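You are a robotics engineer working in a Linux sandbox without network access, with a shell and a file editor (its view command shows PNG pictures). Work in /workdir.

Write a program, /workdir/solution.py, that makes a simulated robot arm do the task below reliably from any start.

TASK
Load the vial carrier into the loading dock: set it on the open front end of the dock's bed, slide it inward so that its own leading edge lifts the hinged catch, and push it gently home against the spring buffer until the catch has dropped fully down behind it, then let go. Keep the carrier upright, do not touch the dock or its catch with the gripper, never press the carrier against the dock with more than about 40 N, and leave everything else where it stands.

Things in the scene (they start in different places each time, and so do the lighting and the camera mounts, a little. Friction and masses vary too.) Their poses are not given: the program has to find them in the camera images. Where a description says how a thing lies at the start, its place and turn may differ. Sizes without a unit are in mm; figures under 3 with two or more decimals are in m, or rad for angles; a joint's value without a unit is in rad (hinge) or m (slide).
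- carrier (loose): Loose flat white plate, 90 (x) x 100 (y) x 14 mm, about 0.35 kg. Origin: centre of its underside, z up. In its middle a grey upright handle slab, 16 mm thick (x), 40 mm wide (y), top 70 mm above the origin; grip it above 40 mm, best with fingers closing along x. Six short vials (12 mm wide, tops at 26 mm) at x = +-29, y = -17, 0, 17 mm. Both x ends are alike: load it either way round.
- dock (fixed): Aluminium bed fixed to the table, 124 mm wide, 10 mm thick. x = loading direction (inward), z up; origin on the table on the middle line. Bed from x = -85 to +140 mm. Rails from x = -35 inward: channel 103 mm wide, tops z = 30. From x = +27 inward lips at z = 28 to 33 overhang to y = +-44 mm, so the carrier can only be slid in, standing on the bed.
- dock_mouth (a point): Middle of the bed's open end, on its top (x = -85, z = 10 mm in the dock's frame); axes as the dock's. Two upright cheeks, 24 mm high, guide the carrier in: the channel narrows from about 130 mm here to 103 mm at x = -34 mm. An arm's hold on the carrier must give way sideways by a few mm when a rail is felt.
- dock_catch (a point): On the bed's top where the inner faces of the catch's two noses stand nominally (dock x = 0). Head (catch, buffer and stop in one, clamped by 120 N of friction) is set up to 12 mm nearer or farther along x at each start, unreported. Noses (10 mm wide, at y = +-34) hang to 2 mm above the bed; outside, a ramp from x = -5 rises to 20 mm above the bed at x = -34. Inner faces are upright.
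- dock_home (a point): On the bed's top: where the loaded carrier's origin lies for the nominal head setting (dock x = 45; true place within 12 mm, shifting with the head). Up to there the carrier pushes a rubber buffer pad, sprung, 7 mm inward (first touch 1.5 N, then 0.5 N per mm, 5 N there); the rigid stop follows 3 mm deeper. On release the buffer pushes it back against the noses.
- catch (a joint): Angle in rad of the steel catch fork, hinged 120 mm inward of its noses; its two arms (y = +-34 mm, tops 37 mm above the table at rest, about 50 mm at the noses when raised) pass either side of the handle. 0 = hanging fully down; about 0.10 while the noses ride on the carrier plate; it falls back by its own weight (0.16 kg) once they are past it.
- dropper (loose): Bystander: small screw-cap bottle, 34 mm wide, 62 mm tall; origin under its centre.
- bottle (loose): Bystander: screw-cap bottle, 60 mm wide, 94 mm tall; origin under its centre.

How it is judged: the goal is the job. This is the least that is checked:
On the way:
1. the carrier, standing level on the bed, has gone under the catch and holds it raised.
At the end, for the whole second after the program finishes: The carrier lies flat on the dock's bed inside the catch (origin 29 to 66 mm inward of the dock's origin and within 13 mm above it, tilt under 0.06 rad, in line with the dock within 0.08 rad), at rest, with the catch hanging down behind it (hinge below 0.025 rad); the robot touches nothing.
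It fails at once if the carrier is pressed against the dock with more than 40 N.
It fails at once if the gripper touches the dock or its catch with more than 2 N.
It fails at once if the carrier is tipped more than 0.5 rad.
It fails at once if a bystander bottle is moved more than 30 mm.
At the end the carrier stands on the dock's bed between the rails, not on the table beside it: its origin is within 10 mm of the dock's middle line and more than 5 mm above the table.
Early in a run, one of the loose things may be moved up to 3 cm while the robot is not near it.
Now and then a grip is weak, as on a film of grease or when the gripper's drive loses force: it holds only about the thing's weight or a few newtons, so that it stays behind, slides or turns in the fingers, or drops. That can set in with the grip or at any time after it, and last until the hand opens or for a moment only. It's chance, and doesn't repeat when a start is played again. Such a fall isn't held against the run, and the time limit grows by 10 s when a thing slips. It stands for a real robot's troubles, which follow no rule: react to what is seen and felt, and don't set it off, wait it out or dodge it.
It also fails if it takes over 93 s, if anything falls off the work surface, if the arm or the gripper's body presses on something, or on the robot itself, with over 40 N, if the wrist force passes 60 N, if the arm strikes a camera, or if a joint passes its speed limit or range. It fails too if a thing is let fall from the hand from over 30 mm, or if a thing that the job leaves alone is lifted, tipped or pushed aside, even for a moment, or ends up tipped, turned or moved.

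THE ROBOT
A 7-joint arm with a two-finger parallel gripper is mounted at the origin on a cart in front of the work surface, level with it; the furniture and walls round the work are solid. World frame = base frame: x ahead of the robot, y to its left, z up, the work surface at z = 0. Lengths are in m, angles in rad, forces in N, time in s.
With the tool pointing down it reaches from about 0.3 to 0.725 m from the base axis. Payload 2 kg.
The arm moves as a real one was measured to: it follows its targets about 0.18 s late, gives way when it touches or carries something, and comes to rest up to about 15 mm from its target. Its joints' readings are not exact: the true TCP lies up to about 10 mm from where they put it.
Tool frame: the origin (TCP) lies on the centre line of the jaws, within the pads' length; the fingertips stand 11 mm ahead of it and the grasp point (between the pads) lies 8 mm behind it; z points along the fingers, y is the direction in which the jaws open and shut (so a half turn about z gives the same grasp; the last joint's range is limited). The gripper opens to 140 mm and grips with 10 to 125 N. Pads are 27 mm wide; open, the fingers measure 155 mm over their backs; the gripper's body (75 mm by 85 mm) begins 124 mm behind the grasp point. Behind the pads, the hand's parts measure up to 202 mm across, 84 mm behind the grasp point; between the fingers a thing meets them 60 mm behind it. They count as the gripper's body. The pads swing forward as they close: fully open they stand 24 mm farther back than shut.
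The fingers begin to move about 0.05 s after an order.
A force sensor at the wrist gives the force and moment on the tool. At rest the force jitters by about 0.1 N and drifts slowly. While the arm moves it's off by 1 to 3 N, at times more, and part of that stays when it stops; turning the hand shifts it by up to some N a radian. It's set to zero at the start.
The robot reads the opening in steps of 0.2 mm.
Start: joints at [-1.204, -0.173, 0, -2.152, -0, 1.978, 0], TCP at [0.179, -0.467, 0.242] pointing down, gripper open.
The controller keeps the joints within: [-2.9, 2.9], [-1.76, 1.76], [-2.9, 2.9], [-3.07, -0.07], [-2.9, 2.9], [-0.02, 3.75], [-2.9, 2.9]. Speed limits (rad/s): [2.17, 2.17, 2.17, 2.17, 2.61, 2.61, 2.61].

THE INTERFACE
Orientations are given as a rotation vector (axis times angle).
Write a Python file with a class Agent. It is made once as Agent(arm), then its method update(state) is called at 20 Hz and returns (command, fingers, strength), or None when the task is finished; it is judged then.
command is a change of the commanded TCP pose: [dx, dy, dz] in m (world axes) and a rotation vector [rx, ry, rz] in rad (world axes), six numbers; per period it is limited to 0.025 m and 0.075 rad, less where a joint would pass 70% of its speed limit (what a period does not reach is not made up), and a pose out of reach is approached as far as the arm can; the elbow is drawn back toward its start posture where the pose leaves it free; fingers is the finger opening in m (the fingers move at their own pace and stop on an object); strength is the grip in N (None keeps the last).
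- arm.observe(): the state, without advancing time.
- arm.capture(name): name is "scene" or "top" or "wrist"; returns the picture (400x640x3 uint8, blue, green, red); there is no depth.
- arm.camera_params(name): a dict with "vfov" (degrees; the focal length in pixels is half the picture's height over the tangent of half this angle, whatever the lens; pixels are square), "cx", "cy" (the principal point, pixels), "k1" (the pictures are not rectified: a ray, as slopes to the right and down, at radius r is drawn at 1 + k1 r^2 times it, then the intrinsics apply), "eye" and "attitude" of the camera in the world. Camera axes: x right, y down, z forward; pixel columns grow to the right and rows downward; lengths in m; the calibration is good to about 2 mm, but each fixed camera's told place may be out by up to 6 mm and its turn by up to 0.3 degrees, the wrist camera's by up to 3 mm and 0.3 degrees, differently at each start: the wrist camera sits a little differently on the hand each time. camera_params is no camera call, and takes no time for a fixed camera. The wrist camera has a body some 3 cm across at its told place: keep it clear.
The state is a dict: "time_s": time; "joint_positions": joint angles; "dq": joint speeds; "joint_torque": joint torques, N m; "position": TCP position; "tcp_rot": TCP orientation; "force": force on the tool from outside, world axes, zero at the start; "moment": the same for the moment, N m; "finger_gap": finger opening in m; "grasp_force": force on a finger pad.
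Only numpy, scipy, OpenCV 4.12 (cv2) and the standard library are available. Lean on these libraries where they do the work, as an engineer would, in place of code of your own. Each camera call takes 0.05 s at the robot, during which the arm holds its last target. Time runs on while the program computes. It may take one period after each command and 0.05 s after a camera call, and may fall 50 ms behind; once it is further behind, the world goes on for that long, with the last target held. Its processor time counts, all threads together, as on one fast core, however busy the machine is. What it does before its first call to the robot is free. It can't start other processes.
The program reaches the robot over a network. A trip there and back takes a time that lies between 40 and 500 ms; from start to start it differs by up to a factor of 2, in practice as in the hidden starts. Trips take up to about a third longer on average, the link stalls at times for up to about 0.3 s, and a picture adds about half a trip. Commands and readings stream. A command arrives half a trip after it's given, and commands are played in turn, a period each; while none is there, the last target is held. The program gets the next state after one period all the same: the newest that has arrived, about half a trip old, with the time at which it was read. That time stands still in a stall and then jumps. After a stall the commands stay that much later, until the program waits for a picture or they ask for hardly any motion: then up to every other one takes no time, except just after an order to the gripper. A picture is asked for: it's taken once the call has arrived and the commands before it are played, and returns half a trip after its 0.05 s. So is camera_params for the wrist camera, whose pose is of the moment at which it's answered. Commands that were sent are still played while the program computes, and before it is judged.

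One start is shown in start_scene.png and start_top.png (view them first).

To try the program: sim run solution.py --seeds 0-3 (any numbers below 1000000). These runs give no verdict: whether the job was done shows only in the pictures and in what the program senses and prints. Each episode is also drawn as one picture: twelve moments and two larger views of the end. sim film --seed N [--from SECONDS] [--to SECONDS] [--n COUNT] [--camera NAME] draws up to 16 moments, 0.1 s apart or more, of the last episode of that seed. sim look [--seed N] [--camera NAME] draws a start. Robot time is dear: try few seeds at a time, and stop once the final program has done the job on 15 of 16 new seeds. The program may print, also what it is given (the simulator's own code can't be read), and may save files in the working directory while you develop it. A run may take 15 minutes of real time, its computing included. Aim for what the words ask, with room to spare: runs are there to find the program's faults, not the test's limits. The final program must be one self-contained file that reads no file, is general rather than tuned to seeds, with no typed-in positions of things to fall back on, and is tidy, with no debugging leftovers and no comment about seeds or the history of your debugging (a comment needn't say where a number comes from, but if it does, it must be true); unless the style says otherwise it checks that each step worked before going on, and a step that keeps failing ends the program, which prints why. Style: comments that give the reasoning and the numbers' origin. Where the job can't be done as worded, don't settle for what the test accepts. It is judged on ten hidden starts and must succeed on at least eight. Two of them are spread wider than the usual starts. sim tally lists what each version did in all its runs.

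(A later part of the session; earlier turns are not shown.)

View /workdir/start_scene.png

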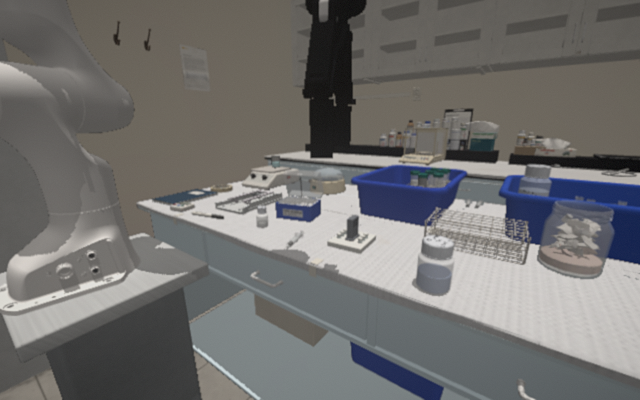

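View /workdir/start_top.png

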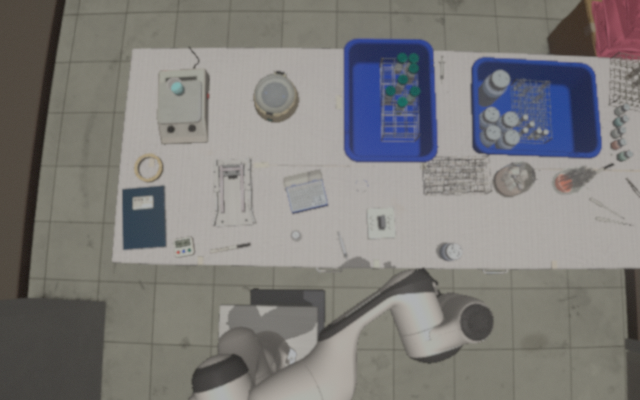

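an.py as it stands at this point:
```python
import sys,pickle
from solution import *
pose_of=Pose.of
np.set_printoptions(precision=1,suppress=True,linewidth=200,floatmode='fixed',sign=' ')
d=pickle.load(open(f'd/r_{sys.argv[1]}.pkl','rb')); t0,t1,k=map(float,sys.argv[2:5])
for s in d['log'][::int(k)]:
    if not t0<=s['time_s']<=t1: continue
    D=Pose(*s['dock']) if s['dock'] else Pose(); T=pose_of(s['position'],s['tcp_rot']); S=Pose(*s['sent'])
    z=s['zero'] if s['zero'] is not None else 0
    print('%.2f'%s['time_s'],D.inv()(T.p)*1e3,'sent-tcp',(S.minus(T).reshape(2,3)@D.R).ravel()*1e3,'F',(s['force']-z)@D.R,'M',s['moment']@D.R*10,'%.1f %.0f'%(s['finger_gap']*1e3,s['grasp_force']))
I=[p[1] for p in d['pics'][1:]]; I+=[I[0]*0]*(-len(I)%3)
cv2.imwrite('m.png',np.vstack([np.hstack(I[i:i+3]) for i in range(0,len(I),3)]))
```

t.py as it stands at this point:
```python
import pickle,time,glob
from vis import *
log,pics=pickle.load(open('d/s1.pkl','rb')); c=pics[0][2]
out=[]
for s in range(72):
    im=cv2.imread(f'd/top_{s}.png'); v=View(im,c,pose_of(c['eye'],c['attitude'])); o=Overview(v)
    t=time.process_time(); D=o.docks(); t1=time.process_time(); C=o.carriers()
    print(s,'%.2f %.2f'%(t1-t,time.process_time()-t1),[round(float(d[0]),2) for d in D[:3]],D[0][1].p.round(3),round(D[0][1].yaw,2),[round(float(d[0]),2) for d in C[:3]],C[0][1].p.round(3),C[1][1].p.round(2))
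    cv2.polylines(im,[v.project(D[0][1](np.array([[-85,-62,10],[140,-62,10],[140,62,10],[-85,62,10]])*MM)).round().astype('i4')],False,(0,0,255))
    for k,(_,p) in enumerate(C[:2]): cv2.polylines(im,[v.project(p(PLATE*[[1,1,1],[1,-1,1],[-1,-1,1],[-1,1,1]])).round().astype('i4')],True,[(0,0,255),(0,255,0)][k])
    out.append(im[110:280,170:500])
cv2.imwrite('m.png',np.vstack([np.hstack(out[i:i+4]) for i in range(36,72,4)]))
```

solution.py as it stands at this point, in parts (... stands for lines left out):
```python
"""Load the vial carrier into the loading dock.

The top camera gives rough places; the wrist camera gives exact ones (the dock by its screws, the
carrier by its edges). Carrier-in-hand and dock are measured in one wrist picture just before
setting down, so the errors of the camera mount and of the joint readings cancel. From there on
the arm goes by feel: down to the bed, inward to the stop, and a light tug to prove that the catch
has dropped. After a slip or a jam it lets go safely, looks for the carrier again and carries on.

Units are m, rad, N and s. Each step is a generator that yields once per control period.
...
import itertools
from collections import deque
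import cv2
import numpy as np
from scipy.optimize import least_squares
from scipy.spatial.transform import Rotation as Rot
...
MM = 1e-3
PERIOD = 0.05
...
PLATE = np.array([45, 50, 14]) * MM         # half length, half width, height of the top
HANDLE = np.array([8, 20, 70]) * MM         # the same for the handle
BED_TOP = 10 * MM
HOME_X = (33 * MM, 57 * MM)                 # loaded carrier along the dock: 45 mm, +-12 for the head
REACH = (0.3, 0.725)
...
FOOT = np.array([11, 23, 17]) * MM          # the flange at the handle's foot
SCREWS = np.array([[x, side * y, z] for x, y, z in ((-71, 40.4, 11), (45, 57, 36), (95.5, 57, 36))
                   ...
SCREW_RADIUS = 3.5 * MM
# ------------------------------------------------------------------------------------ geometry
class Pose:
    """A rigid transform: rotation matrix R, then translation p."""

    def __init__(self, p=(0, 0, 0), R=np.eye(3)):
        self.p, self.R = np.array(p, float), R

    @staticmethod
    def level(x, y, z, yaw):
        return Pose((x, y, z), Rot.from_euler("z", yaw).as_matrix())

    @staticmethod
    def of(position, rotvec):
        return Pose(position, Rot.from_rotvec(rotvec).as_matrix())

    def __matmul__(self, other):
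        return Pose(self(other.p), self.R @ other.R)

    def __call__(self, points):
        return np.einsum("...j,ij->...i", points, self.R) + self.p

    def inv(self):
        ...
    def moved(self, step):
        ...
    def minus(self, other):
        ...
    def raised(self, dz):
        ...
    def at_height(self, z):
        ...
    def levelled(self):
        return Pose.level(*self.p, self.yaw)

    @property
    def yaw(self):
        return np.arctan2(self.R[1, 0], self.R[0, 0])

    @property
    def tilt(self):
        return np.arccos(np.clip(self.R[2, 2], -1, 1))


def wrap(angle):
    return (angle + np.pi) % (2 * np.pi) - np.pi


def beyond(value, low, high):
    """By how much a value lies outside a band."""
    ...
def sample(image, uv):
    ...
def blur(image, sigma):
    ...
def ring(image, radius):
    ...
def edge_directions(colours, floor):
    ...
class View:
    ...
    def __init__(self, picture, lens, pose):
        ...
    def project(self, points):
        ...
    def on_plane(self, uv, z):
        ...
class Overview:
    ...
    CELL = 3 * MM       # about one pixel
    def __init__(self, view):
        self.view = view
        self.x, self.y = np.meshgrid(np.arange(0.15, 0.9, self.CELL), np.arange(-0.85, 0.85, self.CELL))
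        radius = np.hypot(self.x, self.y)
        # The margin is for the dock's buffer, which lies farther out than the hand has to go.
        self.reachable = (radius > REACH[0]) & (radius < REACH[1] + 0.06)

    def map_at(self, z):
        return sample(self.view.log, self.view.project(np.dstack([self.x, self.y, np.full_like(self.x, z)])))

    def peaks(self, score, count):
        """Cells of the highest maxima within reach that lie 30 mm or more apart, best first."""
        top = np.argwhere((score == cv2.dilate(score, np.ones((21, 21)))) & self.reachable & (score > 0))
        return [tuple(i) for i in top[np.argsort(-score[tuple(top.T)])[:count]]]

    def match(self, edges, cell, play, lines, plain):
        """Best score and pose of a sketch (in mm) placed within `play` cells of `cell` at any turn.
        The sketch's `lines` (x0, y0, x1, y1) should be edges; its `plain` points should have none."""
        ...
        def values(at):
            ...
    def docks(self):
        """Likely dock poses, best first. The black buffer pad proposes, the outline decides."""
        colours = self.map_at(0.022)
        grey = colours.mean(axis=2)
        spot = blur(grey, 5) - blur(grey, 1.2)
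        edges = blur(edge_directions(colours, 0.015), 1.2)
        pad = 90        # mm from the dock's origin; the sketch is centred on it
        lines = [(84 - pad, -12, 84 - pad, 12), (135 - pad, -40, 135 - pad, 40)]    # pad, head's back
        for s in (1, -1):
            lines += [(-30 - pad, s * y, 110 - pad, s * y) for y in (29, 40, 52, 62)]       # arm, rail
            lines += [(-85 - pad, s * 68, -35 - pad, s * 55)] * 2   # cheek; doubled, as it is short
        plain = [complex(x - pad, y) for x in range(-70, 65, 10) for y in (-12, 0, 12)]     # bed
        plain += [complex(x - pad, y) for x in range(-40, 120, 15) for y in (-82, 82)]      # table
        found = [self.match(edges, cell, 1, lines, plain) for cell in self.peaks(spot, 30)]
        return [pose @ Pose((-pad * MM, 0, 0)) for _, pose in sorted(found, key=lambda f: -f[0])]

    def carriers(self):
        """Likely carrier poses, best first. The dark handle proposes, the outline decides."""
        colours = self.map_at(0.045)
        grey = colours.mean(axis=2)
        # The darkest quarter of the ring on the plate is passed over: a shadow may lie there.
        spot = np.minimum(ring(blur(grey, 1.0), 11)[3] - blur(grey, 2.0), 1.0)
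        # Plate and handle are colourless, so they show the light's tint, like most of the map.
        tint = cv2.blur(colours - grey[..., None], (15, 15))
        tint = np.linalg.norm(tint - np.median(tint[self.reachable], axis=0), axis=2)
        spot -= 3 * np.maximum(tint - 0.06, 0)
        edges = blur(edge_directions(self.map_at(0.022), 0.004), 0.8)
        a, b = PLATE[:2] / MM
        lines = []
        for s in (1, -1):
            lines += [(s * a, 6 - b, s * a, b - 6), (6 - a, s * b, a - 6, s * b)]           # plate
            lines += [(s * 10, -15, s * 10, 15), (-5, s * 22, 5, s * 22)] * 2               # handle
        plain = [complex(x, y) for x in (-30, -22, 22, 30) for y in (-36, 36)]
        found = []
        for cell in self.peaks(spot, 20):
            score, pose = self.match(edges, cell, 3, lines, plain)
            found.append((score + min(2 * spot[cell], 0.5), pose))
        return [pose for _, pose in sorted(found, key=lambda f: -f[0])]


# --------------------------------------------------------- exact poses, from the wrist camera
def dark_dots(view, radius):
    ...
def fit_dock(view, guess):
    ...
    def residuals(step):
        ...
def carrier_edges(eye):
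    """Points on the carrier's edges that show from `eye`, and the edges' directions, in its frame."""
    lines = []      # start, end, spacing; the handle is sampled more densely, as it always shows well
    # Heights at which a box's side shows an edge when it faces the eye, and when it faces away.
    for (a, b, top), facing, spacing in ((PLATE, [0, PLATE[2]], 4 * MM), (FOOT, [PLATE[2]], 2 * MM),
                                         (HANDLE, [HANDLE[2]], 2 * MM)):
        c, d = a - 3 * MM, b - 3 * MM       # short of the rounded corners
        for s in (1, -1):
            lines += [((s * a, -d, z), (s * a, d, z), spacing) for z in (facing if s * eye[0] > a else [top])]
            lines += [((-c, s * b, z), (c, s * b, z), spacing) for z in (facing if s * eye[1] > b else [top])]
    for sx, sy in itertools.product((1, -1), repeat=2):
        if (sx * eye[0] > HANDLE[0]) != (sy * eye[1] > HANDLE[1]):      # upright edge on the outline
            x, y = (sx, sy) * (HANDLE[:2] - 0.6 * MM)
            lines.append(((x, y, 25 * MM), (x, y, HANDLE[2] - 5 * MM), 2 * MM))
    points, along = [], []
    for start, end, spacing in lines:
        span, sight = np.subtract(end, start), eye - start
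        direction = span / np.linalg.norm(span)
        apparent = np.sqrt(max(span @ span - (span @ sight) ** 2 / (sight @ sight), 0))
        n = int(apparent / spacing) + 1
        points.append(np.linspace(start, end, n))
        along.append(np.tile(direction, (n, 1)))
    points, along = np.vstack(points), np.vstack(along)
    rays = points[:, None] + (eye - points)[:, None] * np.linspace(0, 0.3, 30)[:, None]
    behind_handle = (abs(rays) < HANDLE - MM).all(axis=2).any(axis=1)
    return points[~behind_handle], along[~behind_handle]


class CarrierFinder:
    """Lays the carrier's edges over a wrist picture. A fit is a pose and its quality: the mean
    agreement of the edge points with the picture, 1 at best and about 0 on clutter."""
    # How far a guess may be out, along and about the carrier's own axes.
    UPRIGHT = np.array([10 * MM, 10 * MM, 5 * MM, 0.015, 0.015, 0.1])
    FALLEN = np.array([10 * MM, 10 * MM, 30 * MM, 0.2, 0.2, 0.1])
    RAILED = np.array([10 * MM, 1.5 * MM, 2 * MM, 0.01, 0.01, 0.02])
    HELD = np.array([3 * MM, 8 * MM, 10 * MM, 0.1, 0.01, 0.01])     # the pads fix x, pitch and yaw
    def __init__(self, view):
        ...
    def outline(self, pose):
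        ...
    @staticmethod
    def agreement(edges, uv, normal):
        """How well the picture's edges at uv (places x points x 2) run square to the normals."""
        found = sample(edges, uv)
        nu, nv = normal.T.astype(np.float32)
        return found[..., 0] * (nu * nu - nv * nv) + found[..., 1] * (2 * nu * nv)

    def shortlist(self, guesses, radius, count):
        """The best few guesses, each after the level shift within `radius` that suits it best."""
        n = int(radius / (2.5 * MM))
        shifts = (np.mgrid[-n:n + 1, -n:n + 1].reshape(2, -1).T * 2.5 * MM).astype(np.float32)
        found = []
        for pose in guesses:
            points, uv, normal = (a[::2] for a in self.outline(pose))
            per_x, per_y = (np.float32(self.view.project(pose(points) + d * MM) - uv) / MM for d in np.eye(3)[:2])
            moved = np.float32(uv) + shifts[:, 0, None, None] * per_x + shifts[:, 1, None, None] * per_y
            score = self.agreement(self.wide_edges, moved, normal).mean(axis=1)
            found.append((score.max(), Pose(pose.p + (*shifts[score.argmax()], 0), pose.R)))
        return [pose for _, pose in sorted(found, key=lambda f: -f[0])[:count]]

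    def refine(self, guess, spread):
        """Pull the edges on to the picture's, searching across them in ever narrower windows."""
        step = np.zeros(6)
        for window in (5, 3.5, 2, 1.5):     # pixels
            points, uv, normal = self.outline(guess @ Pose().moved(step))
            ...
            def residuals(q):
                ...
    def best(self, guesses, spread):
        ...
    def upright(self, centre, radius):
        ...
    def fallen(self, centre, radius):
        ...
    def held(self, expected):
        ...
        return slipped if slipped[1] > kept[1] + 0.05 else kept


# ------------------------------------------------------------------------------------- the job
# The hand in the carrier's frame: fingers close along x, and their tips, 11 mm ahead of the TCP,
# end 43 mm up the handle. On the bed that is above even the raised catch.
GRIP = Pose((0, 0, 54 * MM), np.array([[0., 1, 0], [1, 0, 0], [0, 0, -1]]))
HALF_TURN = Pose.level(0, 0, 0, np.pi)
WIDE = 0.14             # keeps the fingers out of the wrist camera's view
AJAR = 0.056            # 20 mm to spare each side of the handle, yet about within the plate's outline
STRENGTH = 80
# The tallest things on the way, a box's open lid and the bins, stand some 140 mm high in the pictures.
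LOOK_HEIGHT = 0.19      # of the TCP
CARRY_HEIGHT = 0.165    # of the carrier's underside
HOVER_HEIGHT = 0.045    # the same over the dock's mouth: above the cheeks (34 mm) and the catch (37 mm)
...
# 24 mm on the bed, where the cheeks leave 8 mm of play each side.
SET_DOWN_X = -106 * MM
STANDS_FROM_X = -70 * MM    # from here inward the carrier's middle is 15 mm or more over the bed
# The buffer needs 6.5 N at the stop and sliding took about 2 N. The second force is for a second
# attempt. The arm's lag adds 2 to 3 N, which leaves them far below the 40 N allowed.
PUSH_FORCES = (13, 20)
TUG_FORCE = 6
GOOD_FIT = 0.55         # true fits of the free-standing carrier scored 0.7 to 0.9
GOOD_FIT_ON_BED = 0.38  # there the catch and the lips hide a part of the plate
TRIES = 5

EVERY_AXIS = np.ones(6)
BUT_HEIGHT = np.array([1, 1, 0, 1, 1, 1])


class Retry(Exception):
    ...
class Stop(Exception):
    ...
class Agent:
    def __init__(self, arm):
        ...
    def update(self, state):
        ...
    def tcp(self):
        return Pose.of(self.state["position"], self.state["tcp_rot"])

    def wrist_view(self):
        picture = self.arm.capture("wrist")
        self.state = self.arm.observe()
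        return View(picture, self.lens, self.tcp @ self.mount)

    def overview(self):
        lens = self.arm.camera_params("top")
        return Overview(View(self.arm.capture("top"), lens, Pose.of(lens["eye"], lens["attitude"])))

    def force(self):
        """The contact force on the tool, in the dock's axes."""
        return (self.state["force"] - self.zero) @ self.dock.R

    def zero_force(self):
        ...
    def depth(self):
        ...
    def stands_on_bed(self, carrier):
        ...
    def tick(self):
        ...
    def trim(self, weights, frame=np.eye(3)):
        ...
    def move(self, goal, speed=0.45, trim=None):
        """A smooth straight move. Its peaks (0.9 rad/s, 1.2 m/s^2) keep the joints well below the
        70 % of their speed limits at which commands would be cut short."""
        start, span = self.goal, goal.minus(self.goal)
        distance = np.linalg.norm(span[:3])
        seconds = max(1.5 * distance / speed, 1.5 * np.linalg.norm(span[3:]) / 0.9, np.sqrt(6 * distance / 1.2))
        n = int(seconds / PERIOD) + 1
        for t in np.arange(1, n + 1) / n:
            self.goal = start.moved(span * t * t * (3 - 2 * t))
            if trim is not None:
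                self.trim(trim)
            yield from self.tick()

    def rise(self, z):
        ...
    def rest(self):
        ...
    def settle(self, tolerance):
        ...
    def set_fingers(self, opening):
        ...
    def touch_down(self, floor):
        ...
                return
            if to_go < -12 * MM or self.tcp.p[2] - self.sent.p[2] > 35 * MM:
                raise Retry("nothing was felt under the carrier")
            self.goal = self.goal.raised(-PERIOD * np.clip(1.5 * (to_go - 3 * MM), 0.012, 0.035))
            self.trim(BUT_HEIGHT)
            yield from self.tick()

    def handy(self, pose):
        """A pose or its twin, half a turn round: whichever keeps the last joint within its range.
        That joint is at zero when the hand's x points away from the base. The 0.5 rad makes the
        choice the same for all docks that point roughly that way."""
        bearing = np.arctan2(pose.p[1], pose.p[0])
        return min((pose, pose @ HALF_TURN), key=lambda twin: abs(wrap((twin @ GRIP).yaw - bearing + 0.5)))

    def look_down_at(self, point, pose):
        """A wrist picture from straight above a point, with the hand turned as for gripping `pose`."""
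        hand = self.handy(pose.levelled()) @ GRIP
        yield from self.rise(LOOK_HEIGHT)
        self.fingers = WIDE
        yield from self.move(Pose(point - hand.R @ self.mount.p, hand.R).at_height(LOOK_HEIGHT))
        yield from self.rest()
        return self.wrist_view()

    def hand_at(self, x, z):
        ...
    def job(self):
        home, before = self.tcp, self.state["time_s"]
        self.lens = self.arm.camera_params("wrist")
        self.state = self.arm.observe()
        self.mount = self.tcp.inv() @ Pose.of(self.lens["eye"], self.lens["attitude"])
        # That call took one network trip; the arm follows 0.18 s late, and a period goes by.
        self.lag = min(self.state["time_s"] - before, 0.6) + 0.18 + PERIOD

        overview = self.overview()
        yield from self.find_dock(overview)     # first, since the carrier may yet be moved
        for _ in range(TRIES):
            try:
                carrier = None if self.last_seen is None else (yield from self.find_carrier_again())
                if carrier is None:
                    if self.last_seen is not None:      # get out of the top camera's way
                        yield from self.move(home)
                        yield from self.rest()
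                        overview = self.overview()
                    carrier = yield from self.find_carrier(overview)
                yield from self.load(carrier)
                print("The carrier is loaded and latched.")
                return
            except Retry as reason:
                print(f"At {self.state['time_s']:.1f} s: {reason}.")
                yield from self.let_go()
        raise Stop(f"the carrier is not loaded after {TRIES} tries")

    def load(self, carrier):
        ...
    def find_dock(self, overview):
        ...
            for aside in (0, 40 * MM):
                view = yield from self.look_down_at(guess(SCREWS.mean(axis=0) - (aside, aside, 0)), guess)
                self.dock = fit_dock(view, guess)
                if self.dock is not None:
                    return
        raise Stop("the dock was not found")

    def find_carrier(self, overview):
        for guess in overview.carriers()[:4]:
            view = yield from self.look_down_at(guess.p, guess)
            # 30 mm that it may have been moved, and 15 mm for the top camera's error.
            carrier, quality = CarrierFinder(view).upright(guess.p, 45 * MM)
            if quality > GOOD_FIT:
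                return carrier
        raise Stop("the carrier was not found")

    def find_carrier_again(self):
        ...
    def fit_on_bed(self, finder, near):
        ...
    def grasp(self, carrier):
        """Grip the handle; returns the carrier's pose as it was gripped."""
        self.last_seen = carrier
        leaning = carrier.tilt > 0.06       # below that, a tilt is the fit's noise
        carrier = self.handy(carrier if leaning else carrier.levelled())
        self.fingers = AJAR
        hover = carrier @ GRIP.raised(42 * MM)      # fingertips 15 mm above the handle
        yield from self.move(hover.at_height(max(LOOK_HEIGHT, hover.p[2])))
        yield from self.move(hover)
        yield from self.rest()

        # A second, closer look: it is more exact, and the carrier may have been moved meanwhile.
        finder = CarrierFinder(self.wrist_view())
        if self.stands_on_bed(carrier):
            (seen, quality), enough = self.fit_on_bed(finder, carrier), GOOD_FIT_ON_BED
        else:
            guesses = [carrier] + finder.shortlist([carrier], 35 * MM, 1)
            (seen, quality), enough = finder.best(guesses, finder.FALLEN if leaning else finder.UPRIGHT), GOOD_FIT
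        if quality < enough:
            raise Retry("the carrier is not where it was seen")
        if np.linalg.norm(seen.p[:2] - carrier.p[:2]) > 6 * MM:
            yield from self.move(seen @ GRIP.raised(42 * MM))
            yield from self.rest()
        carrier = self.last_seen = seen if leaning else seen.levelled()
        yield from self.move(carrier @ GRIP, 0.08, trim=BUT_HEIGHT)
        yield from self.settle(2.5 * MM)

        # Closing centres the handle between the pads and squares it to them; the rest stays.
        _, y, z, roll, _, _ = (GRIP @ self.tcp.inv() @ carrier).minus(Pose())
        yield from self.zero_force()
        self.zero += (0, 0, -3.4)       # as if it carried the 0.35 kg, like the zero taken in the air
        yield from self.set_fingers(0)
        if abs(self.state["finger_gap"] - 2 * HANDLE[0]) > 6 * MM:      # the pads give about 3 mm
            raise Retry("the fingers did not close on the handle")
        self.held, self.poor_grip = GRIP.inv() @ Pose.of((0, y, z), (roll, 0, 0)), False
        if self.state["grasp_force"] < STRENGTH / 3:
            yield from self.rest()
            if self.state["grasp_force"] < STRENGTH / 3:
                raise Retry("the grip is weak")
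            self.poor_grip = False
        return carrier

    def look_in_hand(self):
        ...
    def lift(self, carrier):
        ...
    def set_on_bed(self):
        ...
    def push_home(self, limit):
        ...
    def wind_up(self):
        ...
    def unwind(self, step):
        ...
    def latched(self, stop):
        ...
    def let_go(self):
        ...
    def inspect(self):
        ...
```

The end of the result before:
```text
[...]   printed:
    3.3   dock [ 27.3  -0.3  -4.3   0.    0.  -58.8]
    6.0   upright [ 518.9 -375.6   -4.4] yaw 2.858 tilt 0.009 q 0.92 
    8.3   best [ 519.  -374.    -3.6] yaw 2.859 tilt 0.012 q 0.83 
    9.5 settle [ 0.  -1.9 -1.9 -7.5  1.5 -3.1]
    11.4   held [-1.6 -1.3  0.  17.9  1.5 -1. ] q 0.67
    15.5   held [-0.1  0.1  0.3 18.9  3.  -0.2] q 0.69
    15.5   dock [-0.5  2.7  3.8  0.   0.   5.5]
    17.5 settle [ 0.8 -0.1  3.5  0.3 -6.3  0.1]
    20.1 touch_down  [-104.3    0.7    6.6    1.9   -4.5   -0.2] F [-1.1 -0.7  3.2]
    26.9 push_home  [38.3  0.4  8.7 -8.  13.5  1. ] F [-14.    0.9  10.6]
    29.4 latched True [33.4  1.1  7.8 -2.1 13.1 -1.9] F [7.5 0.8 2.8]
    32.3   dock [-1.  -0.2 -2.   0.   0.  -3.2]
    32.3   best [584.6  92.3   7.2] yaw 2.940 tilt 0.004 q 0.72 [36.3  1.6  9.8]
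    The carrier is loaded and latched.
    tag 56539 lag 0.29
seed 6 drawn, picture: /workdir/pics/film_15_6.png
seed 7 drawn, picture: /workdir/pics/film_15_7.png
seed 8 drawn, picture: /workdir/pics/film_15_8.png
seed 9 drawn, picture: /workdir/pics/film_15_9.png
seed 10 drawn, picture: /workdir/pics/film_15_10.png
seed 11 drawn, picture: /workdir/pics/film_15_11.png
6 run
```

```bash
cd /workdir; sim film --seed 6 --from 14.0 --to 14.4 --n 2 --camera wrist; python3 an.py 23372 0 0 1
```

View /workdir/pics/film_15_6.png

```text
picture: /workdir/pics/part_0_6.png
0.00 [ 179.5 -467.1  243.1] sent-tcp [ 0.6  0.7 -0.1  0.0  0.0 -0.2] F [ 0.0  0.0  0.0] M [ 0.0  0.1 -0.0] 140.0 0
```

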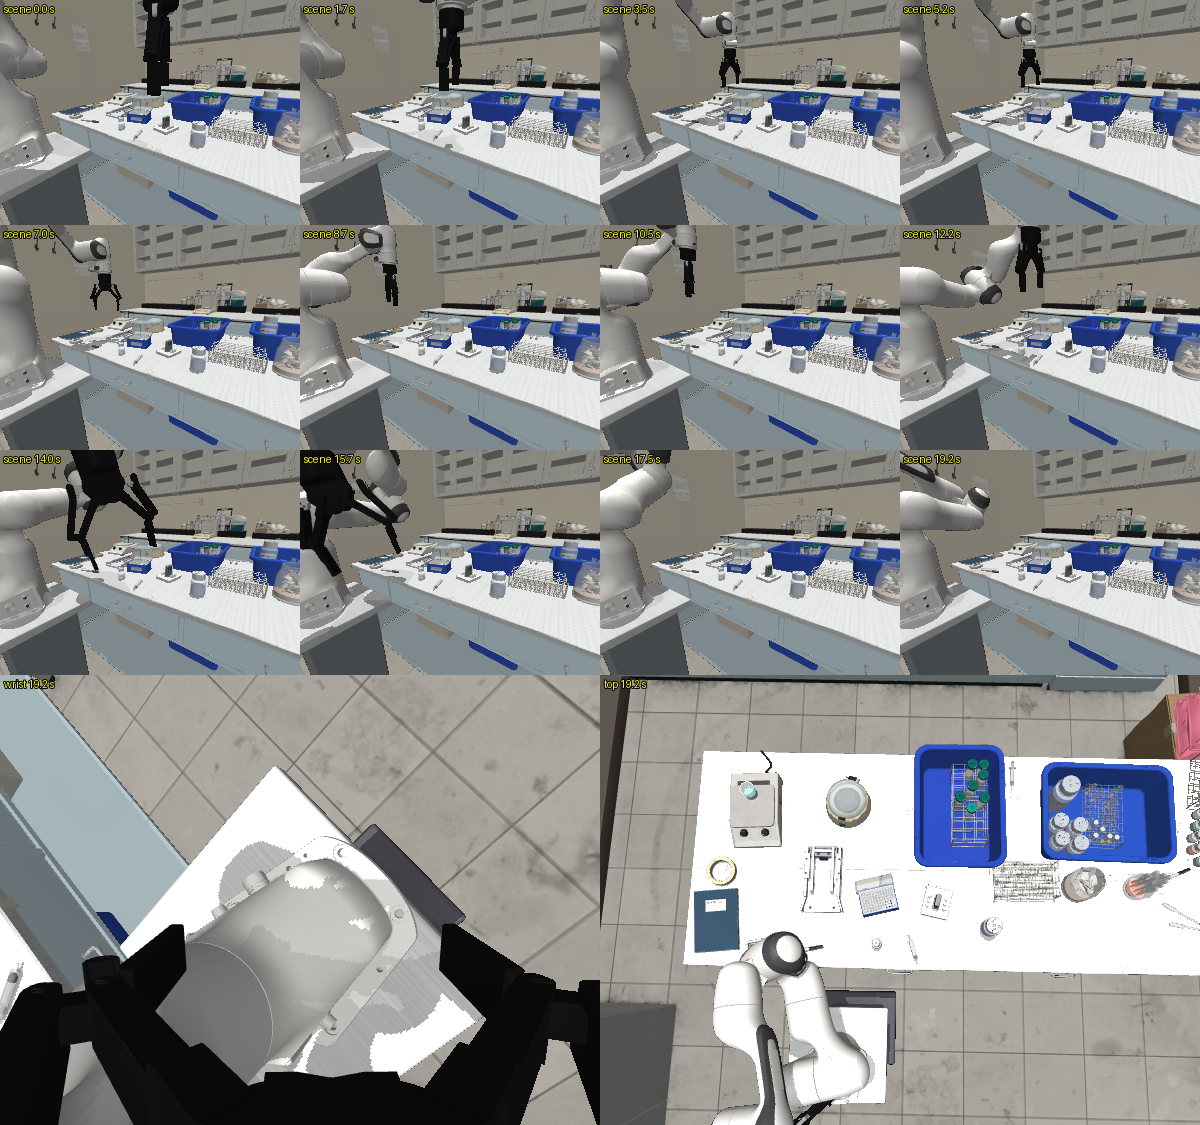

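```bash
cd /workdir; cat > probe2.py <<'E'
import pickle
class Agent:
    def __init__(s, arm):
        d={n:(arm.capture(n),arm.camera_params(n)) for n in('top','scene')}
        tag='%d'%(d['top'][1]['eye'][0]*1e7%1e5); pickle.dump(d,open('d/st_%s.pkl'%tag,'wb')); print('tag',tag)
    def update(s, st): return None
E
for r in 4-9 15-15 20-25 34-38 42-46 62-63 66-66 70-71; do sim run probe2.py --seeds $r | grep -E "^seed [0-9]+:|tag" | awk '/^seed/{s=$2} /tag/{print s,$2}'; done | tr -d : | tee d/tags.txt | paste -s
cat > t.py <<'E'
import pickle
from solution import *
out=[]
for l in open('d/tags.txt'):
    s,t=l.split(); d=pickle.load(open(f'd/st_{t}.pkl','rb')); V={n:View(im,c,Pose.of(c['eye'],c['attitude'])) for n,(im,c) in d.items()}
    C=Overview(V['top']).carriers(); c=[p for p in C if p.p[1]<-.2 and .35<p.p[0]<.6 and p.p[1]>-.48][0]; print(s,C.index(c),end='; ')
    u,v=V['scene'].project(c.p+[0,0,.04]).round().astype(int); im=cv2.resize(d['scene'][0][v-30:v+30,u-35:u+35],None,fx=3,fy=3,interpolation=cv2.INTER_CUBIC)
    cv2.circle(im,(106,91),2,(0,0,255)); out.append(im)
out+=[out[0]*0]*(-len(out)%7)
cv2.imwrite('m.png',np.vstack([np.hstack(out[i:i+7]) for i in range(0,len(out),7)]))
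E
OMP_NUM_THREADS=1 python3 t.py
```

View /workdir/m.png

```text
4 3168	5 47359	6 25159	7 94467	8 36075	9 23372	15 82443	20 47637	21 73184	22 7097	23 16286	24 68469	25 1532	34 86802	35 33051	36 92831	37 28001	38 15183	42 14435	43 18823	44 5204	45 77154	46 79765	62 28428	63 91033	66 69355	70 69524	71 48300
4 0; 5 0; 6 1; 7 0; 8 0; 9 2; 15 0; 20 0; 21 0; 22 0; 23 0; 24 0; 25 0; 34 0; 35 0; 36 0; 37 0; 38 0; 42 0; 43 0; 44 0; 45 0; 46 0; 62 0; 63 0; 66 0; 70 0; 71 0;
```

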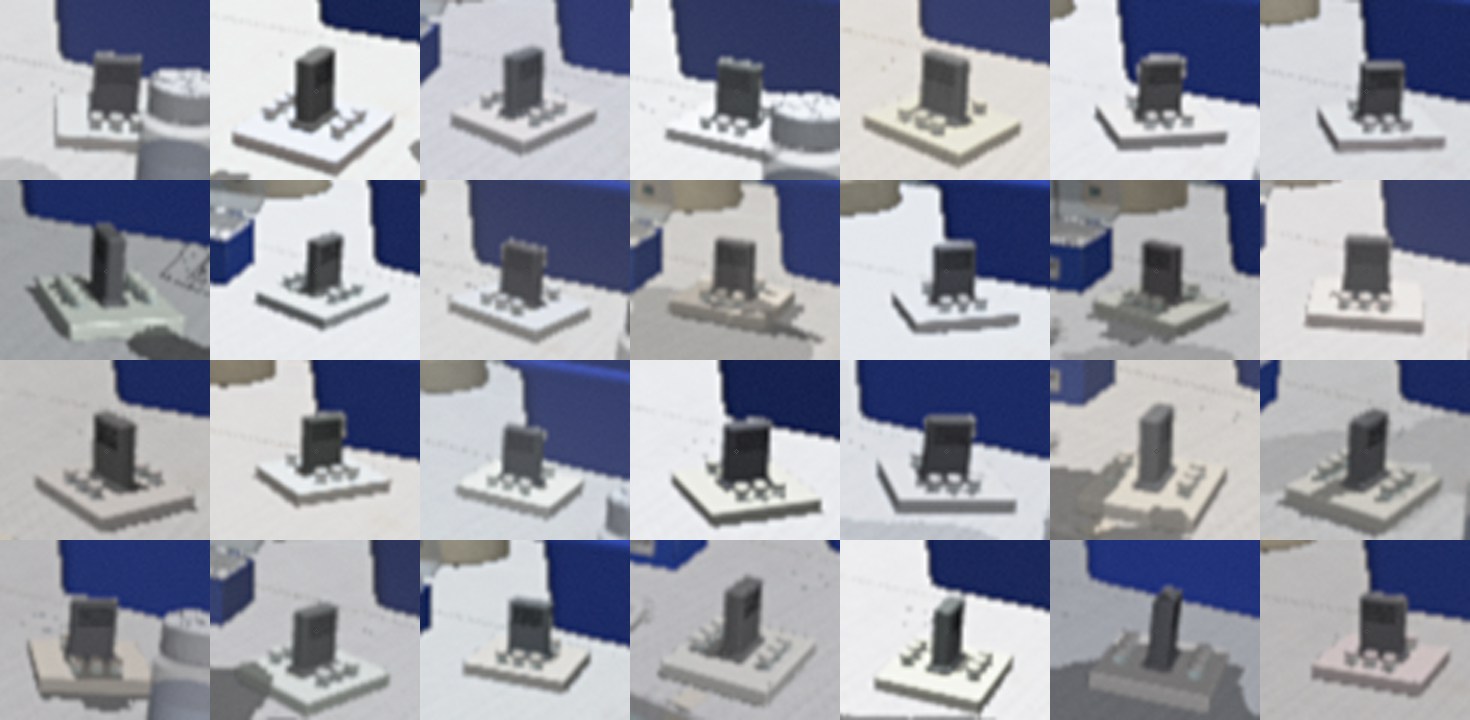

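```bash
cd /workdir; python3 - <<'E'
s=open('solution.py').read()
def rep(a,b):
    global s
    assert s.count(a)==1,a
    s=s.replace(a,b)
rep('''    def carriers(self):
        """Likely carrier poses, best first. The dark handle proposes, the outline decides."""
''','''    def carriers(self, side_view):
        """Likely carrier poses, best first. The dark handle proposes, the outline decides. From
        above, flat things can pass for the carrier, so a view from the side has a say as well."""
''')
rep('''        return [pose for _, pose in sorted(found, key=lambda f: -f[0])]


# ----''','''        side = CarrierFinder(side_view)
        found = [(score + max(side.slide(turned, 13 * MM)[0] for turned in (pose, pose @ QUARTER_TURN)), pose)
                 for score, pose in found]
        return [pose for _, pose in sorted(found, key=lambda f: -f[0])]


# ----''')
rep('''    def shortlist(self, guesses, radius, count):
        """The best few guesses, each after the level shift within `radius` that suits it best."""
        n = int(radius / (2.5 * MM))
        shifts = (np.mgrid[-n:n + 1, -n:n + 1].reshape(2, -1).T * 2.5 * MM).astype(np.float32)
        found = []
        for pose in guesses:
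            points, uv, normal = (a[::2] for a in self.outline(pose))
            per_x, per_y = (np.float32(self.view.project(pose(points) + d * MM) - uv) / MM for d in np.eye(3)[:2])
            moved = np.float32(uv) + shifts[:, 0, None, None] * per_x + shifts[:, 1, None, None] * per_y
            score = self.agreement(self.wide_edges, moved, normal).mean(axis=1)
            found.append((score.max(), Pose(pose.p + (*shifts[score.argmax()], 0), pose.R)))
        return [pose for _, pose in sorted(found, key=lambda f: -f[0])[:count]]
''','''    def slide(self, pose, radius):
        """A rough score, and the pose after the level shift within `radius` that scores best."""
        n = int(radius / (2.5 * MM))
        shifts = (np.mgrid[-n:n + 1, -n:n + 1].reshape(2, -1).T * 2.5 * MM).astype(np.float32)
        points, uv, normal = (a[::2] for a in self.outline(pose))
        per_x, per_y = (np.float32(self.view.project(pose(points) + d * MM) - uv) / MM for d in np.eye(3)[:2])
        moved = np.float32(uv) + shifts[:, 0, None, None] * per_x + shifts[:, 1, None, None] * per_y
        score = self.agreement(self.wide_edges, moved, normal).mean(axis=1)
        return score.max(), Pose(pose.p + (*shifts[score.argmax()], 0), pose.R)

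    def shortlist(self, guesses, radius, count):
        found = sorted((self.slide(pose, radius) for pose in guesses), key=lambda f: -f[0])
        return [pose for _, pose in found[:count]]
''')
rep("over a wrist picture. A fit","over a picture. A fit")
rep("HALF_TURN = Pose.level(0, 0, 0, np.pi)\n","")
rep('''def wrap(angle):''','''QUARTER_TURN, HALF_TURN = Pose.level(0, 0, 0, np.pi / 2), Pose.level(0, 0, 0, np.pi)


def wrap(angle):''')
open('solution.py','w').write(s)
E
cat > t.py <<'E'
import pickle,time
import solution
from solution import *
src=open('solution.py').read().replace("""                 for score, pose in found]
        return [pose for _, pose in sorted(found, key=lambda f: -f[0])]""","""                 for score, pose in found]
        return sorted(found, key=lambda f: -f[0])""");exec(src)
for l in open('d/tags.txt'):
    s,t=l.split(); d=pickle.load(open(f'd/st_{t}.pkl','rb')); V={n:View(im,c,Pose.of(c['eye'],c['attitude'])) for n,(im,c) in d.items()}
    t0=time.process_time();C=Overview(V['top']).carriers(V['scene']); print(s,[round(float(c[0]),2) for c in C[:3]],C[0][1].p.round(2),C[1][1].p.round(2),round(time.process_time()-t0,2))
E
OMP_NUM_THREADS=1 python3 t.py
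```

```text
4 [1.19, 1.01, 0.92] [ 0.5  -0.39  0.  ] [0.35 0.29 0.  ] 0.46
5 [1.45, 0.99, 0.98] [ 0.39 -0.39  0.  ] [0.35 0.08 0.  ] 0.49
6 [1.22, 1.0, 0.99] [ 0.47 -0.32  0.  ] [0.74 0.28 0.  ] 0.48
7 [1.22, 0.96, 0.91] [ 0.52 -0.39  0.  ] [0.35 0.29 0.  ] 0.49
8 [1.48, 0.97, 0.9] [ 0.44 -0.4   0.  ] [0.35 0.29 0.  ] 0.45
9 [1.13, 1.01, 0.9] [ 0.53 -0.35  0.  ] [0.36 0.29 0.  ] 0.5
15 [1.25, 1.02, 1.01] [ 0.51 -0.34  0.  ] [0.35 0.29 0.  ] 0.44
20 [1.44, 0.97, 0.86] [ 0.44 -0.45  0.  ] [0.74 0.28 0.  ] 0.48
21 [1.4, 0.98, 0.8] [ 0.51 -0.28  0.  ] [0.35 0.3  0.  ] 0.48
22 [1.44, 1.02, 0.97] [ 0.53 -0.38  0.  ] [0.74 0.28 0.  ] 0.49
23 [1.14, 0.88, 0.85] [ 0.51 -0.29  0.  ] [0.74 0.28 0.  ] 0.46
24 [1.33, 1.01, 0.98] [ 0.52 -0.32  0.  ] [0.34 0.1  0.  ] 0.48
25 [1.24, 0.93, 0.9] [ 0.48 -0.28  0.  ] [0.73 0.28 0.  ] 0.44
34 [1.32, 0.99, 0.94] [ 0.47 -0.34  0.  ] [0.35 0.28 0.  ] 0.49
35 [1.61, 1.0, 0.95] [ 0.41 -0.38  0.  ] [0.74 0.28 0.  ] 0.46
36 [1.16, 1.0, 0.97] [ 0.52 -0.34  0.  ] [0.74 0.28 0.  ] 0.46
37 [1.34, 1.01, 0.96] [ 0.55 -0.32  0.  ] [0.74 0.28 0.  ] 0.45
38 [1.39, 1.01, 0.88] [ 0.47 -0.38  0.  ] [0.35 0.29 0.  ] 0.47
42 [1.39, 0.99, 0.99] [ 0.51 -0.43  0.  ] [0.74 0.28 0.  ] 0.45
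43 [1.32, 1.0, 0.9] [ 0.36 -0.35  0.  ] [0.35 0.29 0.  ] 0.46
44 [1.37, 0.97, 0.96] [ 0.41 -0.36  0.  ] [ 0.34 -0.08  0.  ] 0.45
45 [1.35, 0.88, 0.83] [ 0.47 -0.4   0.  ] [0.35 0.28 0.  ] 0.46
46 [1.36, 1.06, 0.94] [ 0.44 -0.33  0.  ] [0.74 0.28 0.  ] 0.46
62 [1.4, 0.96, 0.96] [ 0.53 -0.31  0.  ] [0.73 0.28 0.  ] 0.49
63 [1.46, 0.91, 0.84] [ 0.35 -0.35  0.  ] [0.34 0.28 0.  ] 0.45
66 [1.44, 1.01, 0.94] [ 0.44 -0.39  0.  ] [0.73 0.28 0.  ] 0.48
70 [1.41, 0.92, 0.91] [ 0.46 -0.42  0.  ] [0.74 0.29 0.  ] 0.45
71 [1.43, 0.96, 0.87] [ 0.47 -0.35  0.  ] [0.35 0.29 0.  ] 0.45
```

```bash
cd /workdir; python3 - <<'E'
s=open('solution.py').read()
def rep(a,b):
    global s
    assert s.count(a)==1,a
    s=s.replace(a,b)
rep('''        radius = np.hypot(self.x, self.y)
        # The margin is for the dock's buffer, which lies farther out than the hand has to go.
        self.reachable = (radius > REACH[0]) & (radius < REACH[1] + 0.06)
''','''        self.radius = np.hypot(self.x, self.y)

    def reachable(self, margin=0.0):
        return (self.radius > REACH[0]) & (self.radius < REACH[1] + margin)
''')
rep('''    def peaks(self, score, count):
        """Cells of the highest maxima within reach that lie 30 mm or more apart, best first."""
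        top = np.argwhere((score == cv2.dilate(score, np.ones((21, 21)))) & self.reachable & (score > 0))''',
'''    @staticmethod
    def peaks(score, count):
        """Cells of the highest positive maxima that lie 30 mm or more apart, best first."""
        top = np.argwhere((score == cv2.dilate(score, np.ones((21, 21)))) & (score > 0))''')
rep('''        spot = blur(grey, 5) - blur(grey, 1.2)
''','''        # The pad lies 45 mm farther in than the hand has to go.
        spot = (blur(grey, 5) - blur(grey, 1.2)) * self.reachable(45 * MM)
''')
rep("tint[self.reachable]","tint[self.reachable()]")
rep("spot -= 3 * np.maximum(tint - 0.06, 0)","spot = (spot - 3 * np.maximum(tint - 0.06, 0)) * self.reachable()")
rep('''    def overview(self):
        lens = self.arm.camera_params("top")
        return Overview(View(self.arm.capture("top"), lens, Pose.of(lens["eye"], lens["attitude"])))
''','''    def fixed_view(self, name):
        lens = self.arm.camera_params(name)
        return View(self.arm.capture(name), lens, Pose.of(lens["eye"], lens["attitude"]))

    def survey(self):
        """The map from the top camera and the carrier's likely poses. The arm must be parked."""
        overview = Overview(self.fixed_view("top"))
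        return overview, overview.carriers(self.fixed_view("scene"))
''')
rep('''        start, span = self.goal, goal.minus(self.goal)
        distance = np.linalg.norm(span[:3])
        seconds = max(1.5 * distance / speed, 1.5 * np.linalg.norm(span[3:]) / 0.9, np.sqrt(6 * distance / 1.2))
        n = int(seconds / PERIOD) + 1
        for t in np.arange(1, n + 1) / n:
            self.goal = start.moved(span * t * t * (3 - 2 * t))
''','''        start = self.goal
        # The hand turns the way that keeps the last joint within its range, not the shortest way.
        turn = goal.bearing + goal.wrist_turn - start.bearing - start.wrist_turn
        span = goal.minus(start.moved(np.r_[0, 0, 0, 0, 0, turn]))
        distance, angle = np.linalg.norm(span[:3]), np.hypot(turn, np.linalg.norm(span[3:]))
        seconds = max(1.5 * distance / speed, 1.5 * angle / 0.9, np.sqrt(6 * distance / 1.2))
        n = int(seconds / PERIOD) + 1
        for t in np.arange(1, n + 1) / n:
            share = t * t * (3 - 2 * t)
            self.goal = start.moved(np.r_[0, 0, 0, 0, 0, turn * share]).moved(span * share)
            self.goal.p[:2] *= max(1, REACH[0] / np.linalg.norm(self.goal.p[:2]))   # round the base
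''')
rep('''    @property
    def tilt(self):''','''    @property
    def bearing(self):
        return np.arctan2(self.p[1], self.p[0])

    @property
    def wrist_turn(self):
        """For a hand pointing down, about minus the angle of the arm's last joint."""
        return wrap(self.yaw - self.bearing)

    @property
    def tilt(self):''')
rep('''    def handy(self, pose):
        """A pose or its twin, half a turn round: whichever keeps the last joint within its range.
        That joint is at zero when the hand's x points away from the base. The 0.5 rad makes the
        choice the same for all docks that point roughly that way."""
        bearing = np.arctan2(pose.p[1], pose.p[0])
        return min((pose, pose @ HALF_TURN), key=lambda twin: abs(wrap((twin @ GRIP).yaw - bearing + 0.5)))
''','''    @staticmethod
    def handy(pose):
        """A carrier pose or its twin, half a turn round: whichever needs less of the last joint's
        range. The 0.5 rad breaks the tie for things that point straight away from the base."""
        return min((pose, pose @ HALF_TURN), key=lambda twin: abs((twin @ GRIP).wrist_turn + 0.5))
''')
rep('''        yield from self.move(Pose(point - hand.R @ self.mount.p, hand.R).at_height(LOOK_HEIGHT))
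        yield from self.rest()
''','''        yield from self.move(Pose(point - hand.R @ self.mount.p, hand.R).at_height(LOOK_HEIGHT))
        yield from self.rest()
        if np.linalg.norm(self.goal.minus(self.tcp)[3:]) > 0.2:
            raise Stop("the arm does not follow its commands")
''')
rep('''        overview = self.overview()
        yield from self.find_dock''','''        overview, guesses = self.survey()
        yield from self.find_dock''')
rep('''                        overview = self.overview()
                    carrier = yield from self.find_carrier(overview)''','''                        _, guesses = self.survey()
                    carrier = yield from self.find_carrier(guesses)''')
rep('''    def find_carrier(self, overview):
        for guess in overview.carriers()[:4]:''','''    def find_carrier(self, guesses):
        for guess in guesses[:5]:''')
rep('''GOOD_FIT = 0.55         # true fits of the free-standing carrier scored 0.7 to 0.9
GOOD_FIT_ON_BED = 0.38  # there the catch and the lips hide a part of the plate
''','''# Fit qualities. In full view the carrier scored 0.78 or more, look-alikes up to 0.58.
GOOD_FIT = 0.66
GOOD_FIT_CLOSE = 0.55   # from close by, the fingers hide a part of the plate
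GOOD_FIT_ON_BED = 0.38  # and so do the catch and the lips
''')
rep('''            guesses = [carrier] + finder.shortlist([carrier], 35 * MM, 1)
            (seen, quality), enough = finder.best(guesses, finder.FALLEN if leaning else finder.UPRIGHT), GOOD_FIT
''','''            guesses = [carrier] + finder.shortlist([carrier], 35 * MM, 1)
            spread = finder.FALLEN if leaning else finder.UPRIGHT
            (seen, quality), enough = finder.best(guesses, spread), GOOD_FIT_CLOSE
''')
rep("The top camera gives rough places;","The fixed cameras give rough places;")
open('solution.py','w').write(s)
E
cat solution.py dbg.py > dev.py; sim run dev.py --seeds 6-6;  sim run dev.py --seeds 9-9; sim run dev.py --seeds 20-25
```

```text
seed 6: ran (37.82 s, 1.19 s of it while the program computed)
  peaks (forces smoothed over 0.04 s; joint_speed as a share of its limit): {'wrist_N': 16.9, 'joint_speed': 0.5}
  printed:
    4.3   dock [ -0.8  -1.7  -1.9   0.    0.  -76.5]
    7.3   upright [ 507.  -328.2   -3.4] yaw 1.346 tilt 0.003 q 0.87 
    9.4   best [ 507.8 -325.7   -1.5] yaw -1.783 tilt 0.007 q 0.77 
    10.7 settle [ 0.7 -0.2 -2.4  2.4 -4.5 -0.1]
    12.7   held [-0.4 -0.1  0.9 12.8  0.6 -0.4] q 0.69
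    17.8   held [ 0.1  0.1  0.9 13.3 -0.7  1.5] q 0.64
    17.8   dock [0.2 3.  3.6 0.  0.  3.9]
    20.1 settle [ 0.7 -0.3  3.5 -1.7  0.2 -1.7]
    22.5 touch_down  [-103.5    0.2    7.    -0.    -3.5   -0.5] F [-1.2 -0.3  3.1]
    30.6 push_home  [59.2  0.8  9.4 -5.3 13.7  2. ] F [-14.8   0.3  10.8]
    33.1 latched True [54.2  0.6  8.6 -4.7 18.8  1.6] F [8.3 1.5 3.2]
    36.3   dock [-1.3 -0.2 -0.8  0.   0.  -2.3]
    36.3   best [613.4  66.3  10.1] yaw 3.137 tilt 0.002 q 0.61 [57.   0.9  9.2]
    The carrier is loaded and latched.
    tag 25159 lag 0.30
seed 6 drawn, picture: /workdir/pics/film_44_6.png
1 run
seed 9: ran (34.93 s, 1.25 s of it while the program computed)
  peaks (forces smoothed over 0.04 s; joint_speed as a share of its limit): {'wrist_N': 28.62, 'joint_speed': 0.49}
  printed:
    4.4   dock [-0.8 -5.  -2.2  0.   0.   3.2]
    6.9   upright [ 555.  -361.7   -3.8] yaw 0.721 tilt 0.002 q 0.79 
    8.8   best [ 556.3 -360.7   -2.8] yaw -2.418 tilt 0.010 q 0.75 
    10.0 settle [ 2.  -0.4 -2.1 -0.8 -5.7 -6.9]
    11.7   held [-1.1 -1.2  0.1  8.2  0.4  0.3] q 0.68
    15.6   held [  0.8  -2.8   3.7 -16.3   2.    1. ] q 0.60
    15.6   dock [-0.4  1.4  2.7  0.   0.   6.5]
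    17.5 settle [ 0.3 -0.7  3.4 -3.4  0.  -1.9]
    19.9 touch_down  [-104.5   -0.2    9.5   -1.3   -4.    -0.7] F [-0.8  0.1  3.1]
    27.8 push_home  [52.7  0.5 10.2 -2.7  6.   1.6] F [-14.7   2.8  10. ]
    30.5 latched True [47.7  0.3  9.7 -2.7 14.   0.9] F [7.9 2.2 2.7]
    33.4   dock [-1.1 -0.2 -0.8  0.   0.  -3. ]
    33.4   best [631.  106.8   9. ] yaw -2.929 tilt 0.004 q 0.59 [50.4 -0.5  9.4]
    The carrier is loaded and latched.
    tag 23372 lag 0.27
seed 9 drawn, picture: /workdir/pics/film_45_9.png
1 run
seed 20: ran (35.38 s, 1.32 s of it while the program computed)
  peaks (forces smoothed over 0.04 s; joint_speed as a share of its limit): {'wrist_N': 15.89, 'joint_speed': 0.41}
  printed:
    4.3   dock [ 11.  -12.7  -1.7   0.    0.    4.6]
    7.1   upright [ 440.7 -482.5   -2.3] yaw 2.272 tilt 0.003 q 0.88 
    9.1   best [ 441.6 -480.3   -0.1] yaw 2.267 tilt 0.002 q 0.78 
    10.3 settle [ 1.2 -0.7 -1.8  1.9 -6.5 -5.3]
    12.0   held [-0.4 -0.   0.1 27.1  5.3 -2.6] q 0.67
    16.3   held [-0.   0.1  0.  27.2  6.8  0.6] q 0.64
    16.3   dock [-0.1  3.4  2.7  0.   0.   5.3]
    18.3 settle [ 0.  -0.5  3.2 -1.9 -1.9  0.7]
    20.5 touch_down  [-105.7   -0.1    8.    -0.3   -0.7   -0.3] F [-0.8 -0.2  3.3]
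    28.3 push_home  [45.4  1.1 10.2 -2.6 13.6 -2.1] F [-13.6   0.8  10.2]
    31.1 latched True [40.2  1.   9.7 -3.3 25.3 -1.8] F [7.7 0.6 2.3]
    33.9   dock [-0.9 -0.5 -0.6  0.   0.  -4.8]
    33.9   best [619.8  65.5  10.5] yaw -3.069 tilt 0.002 q 0.68 [42.7  1.4 10. ]
    The carrier is loaded and latched.
    tag 47637 lag 0.27
seed 21: ran (37.81 s, 1.37 s of it while the program computed)
  peaks (forces smoothed over 0.04 s; joint_speed as a share of its limit): {'wrist_N': 15.69, 'joint_speed': 0.48}
  printed:
    4.2   dock [ -1.2 -11.8  -2.8   0.    0.  -93.3]
    7.5   upright [ 527.7 -321.4   -4.7] yaw 1.394 tilt 0.006 q 0.87 
    9.8   best [ 529.3 -318.2   -3. ] yaw -1.739 tilt 0.006 q 0.79 
    11.1 settle [ 0.3 -0.7 -2.4  2.6 -4.2  1.2]
    13.0   held [-0.1 -0.1  0.   4.1  2.1  1. ] q 0.72
    18.2   held [0.1 0.2 0.1 4.9 1.3 0.3] q 0.70
    18.2   dock [0.  2.5 3.9 0.  0.  3.6]
    20.5 settle [ 1.   0.1  3.3  0.1 -1.7 -0.8]
    23.1 touch_down  [-104.2    0.7    5.9    1.6   -4.3   -0.2] F [-0.4  0.3  3. ]
    30.9 push_home  [50.3  0.6  8.2 -5.2 14.5 -0.5] F [-14.1   1.7  10.4]
    33.3 latched True [45.3  1.   7.3 -0.1 15.7 -1. ] F [7.6 1.4 2.8]
    36.3   dock [-1.2 -0.1 -2.2  0.   0.  -3.6]
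    36.3   best [576.7  96.8   8.7] yaw 2.976 tilt 0.003 q 0.66 [48.3  0.9  9.7]
    The carrier is loaded and latched.
    tag 73184 lag 0.29
seed 22: ran (36.38 s, 1.23 s of it while the program computed)
  peaks (forces smoothed over 0.04 s; joint_speed as a share of its limit): {'wrist_N': 16.15, 'joint_speed': 0.45}
  printed:
    4.1   dock [  7.6  -1.   -4.5   0.    0.  -61.4]
    7.1   upright [ 547.  -399.7   -4.1] yaw 2.914 tilt 0.007 q 0.80 
    9.3   best [ 547.3 -398.6   -2.9] yaw 2.919 tilt 0.011 q 0.79 
    10.6 settle [ 1.6 -0.1 -2.   3.5 -6.8 -8.4]
    12.5   held [-0.9 -0.8 -0.4 15.9  3.2  0.5] q 0.67
    16.7   held [-0.   0.1 -0.4 17.2  3.   0.9] q 0.66
    16.7   dock [0.  2.6 3.2 0.  0.  4.5]
    19.0 settle [ 1.7  0.2  3.4 -0.3 -1.5  0.2]
    21.4 touch_down  [-104.5   -0.1    7.4   -0.1   -2.7   -0.3] F [-0.7 -0.1  3.2]
    29.1 push_home  [46.7  1.1  9.5 -1.9 15.  -0.8] F [-14.2  -0.   10.8]
    31.9 latched True [41.4  1.2  9.1 -2.5 26.8 -0.4] F [8.5 0.  2.6]
    34.9   dock [-0.9 -0.4 -1.3  0.   0.  -3.1]
    34.9   best [577.2 100.1   7.2] yaw -2.995 tilt 0.006 q 0.64 [44.   1.1  9.8]
    The carrier is loaded and latched.
    tag 7097 lag 0.29
seed 23: ran (34.48 s, 1.44 s of it while the program computed)
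  peaks (forces smoothed over 0.04 s; joint_speed as a share of its limit): {'wrist_N': 14.9, 'joint_speed': 0.48}
  printed:
    4.0   dock [  3.1  -3.4  -1.2   0.    0.  -13. ]
    6.2   upright [ 530.  -319.3   -0.7] yaw 0.142 tilt 0.007 q 0.90 
    8.6   best [ 530.1 -317.3    0.9] yaw -2.999 tilt 0.012 q 0.84 
    9.8 settle [ 0.3 -1.4 -2.1 -3.4 -1.  -4.3]
    11.6   held [-0.7 -1.4  0.1 20.2  1.5 -0.5] q 0.62
    15.6   held [-0.1  0.2 -1.5 12.7 -0.9  0.9] q 0.65
    15.6   dock [-0.   2.6  3.7  0.   0.   3.6]
    17.5 settle [ 0.9 -0.1  3.5 -0.1 -3.8  0.3]
    20.0 touch_down  [-104.4    0.6    8.4    1.6   -4.4   -0.1] F [-0.5 -0.4  3.2]
    27.7 push_home  [50.5  1.3 10.6 -4.3 13.6 -0.9] F [-14.    1.4  10.4]
    30.1 latched True [45.4  1.8  9.7  0.2 15.5 -1.6] F [7.3 1.3 2.9]
    33.0   dock [-1.4  0.1 -1.3  0.   0.  -2.3]
    33.0   best [590.6 109.9  10.8] yaw 2.978 tilt 0.002 q 0.63 [48.3  1.3  9.6]
    The carrier is loaded and latched.
    tag 16286 lag 0.27
seed 24: ran (35.61 s, 0.97 s of it while the program computed)
  peaks (forces smoothed over 0.04 s; joint_speed as a share of its limit): {'wrist_N': 17.4, 'joint_speed': 0.49}
  printed:
    4.1   dock [ 10.7  -8.8  -4.6   0.    0.  -71.9]
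    6.6   upright [ 519.3 -373.    -4.1] yaw 0.766 tilt 0.008 q 0.75 
    8.7   best [ 521.3 -370.9   -3.4] yaw -2.361 tilt 0.011 q 0.68 
    10.1 settle [ 0.7  0.1 -2.2  1.7 -4.8  1.4]
    12.0   held [ 2.8 -0.2 -0.  12.7 -0.1  1.2] q 0.59
    16.2   held [ 0.2  0.   0.  13.4  1.  -0.3] q 0.62
    16.2   dock [0.4 2.6 3.4 0.  0.  3.2]
    17.9 settle [ 3.3  0.5  3.5 -2.4 -4.9 -8.1]
    20.2 touch_down  [-103.4    0.6    7.7    0.8   -4.2   -0.2] F [-0.6 -0.2  3.1]
    28.1 push_home  [48.8  0.8 10.3 -6.6 17.4  1.1] F [-15.1   0.3  11.4]
    30.9 latched True [43.6  0.9  9.7 -5.5 27.6  0.3] F [8.4 1.3 2.6]
    34.1   dock [-1.1 -0.4 -1.2  0.   0.  -1.6]
    34.1   best [567.4 149.3   7.3] yaw -3.078 tilt 0.005 q 0.60 [46.7  1.1  9.8]
    The carrier is loaded and latched.
    tag 68469 lag 0.31
seed 25: ran (34.09 s, 1.12 s of it while the program computed)
  peaks (forces smoothed over 0.04 s; joint_speed as a share of its limit): {'wrist_N': 16.18, 'joint_speed': 0.44}
  printed:
    3.8   dock [25.9  2.3 -3.6  0.   0.  -8. ]
    5.8   upright [ 503.9 -301.7   -4.7] yaw 3.050 tilt 0.004 q 0.81 
    8.0   best [ 504.7 -300.2   -3.8] yaw 3.056 tilt 0.010 q 0.77 
    9.2 settle [-0.3 -2.2 -1.9 -7.3  0.5 -3.8]
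    11.1   held [ 1.9 -1.5  2.1 21.5  4.6  0. ] q 0.60
    15.0   held [ 0.  -0.   1.4 16.4  4.2 -1.7] q 0.62
    15.0   dock [0.7 2.4 2.9 0.  0.  2.2]
    17.1 settle [ 0.4  0.   3.2  0.7 -3.7 -0.4]
    19.7 touch_down  [-104.2    0.2    6.8    0.7   -4.7   -0.3] F [-0.5 -0.2  3.3]
    26.7 push_home  [35.2  1.   9.  -3.9 14.4  0.8] F [-14.3  -0.2  11.8]
    29.4 latched True [30.   0.8  8.6 -5.4 25.5  1.7] F [8.5 2.2 2.7]
    32.5   dock [-1.3 -0.2 -0.2  0.   0.  -0.2]
    32.5   best [576.7  76.6   9. ] yaw 3.129 tilt 0.006 q 0.62 [32.4  1.3  9.8]
    The carrier is loaded and latched.
    tag 1532 lag 0.29
seed 20 drawn, picture: /workdir/pics/film_51_20.png
seed 21 drawn, picture: /workdir/pics/film_51_21.png
seed 22 drawn, picture: /workdir/pics/film_51_22.png
seed 23 drawn, picture: /workdir/pics/film_51_23.png
seed 24 drawn, picture: /workdir/pics/film_51_24.png
seed 25 drawn, picture: /workdir/pics/film_51_25.png
6 run
```

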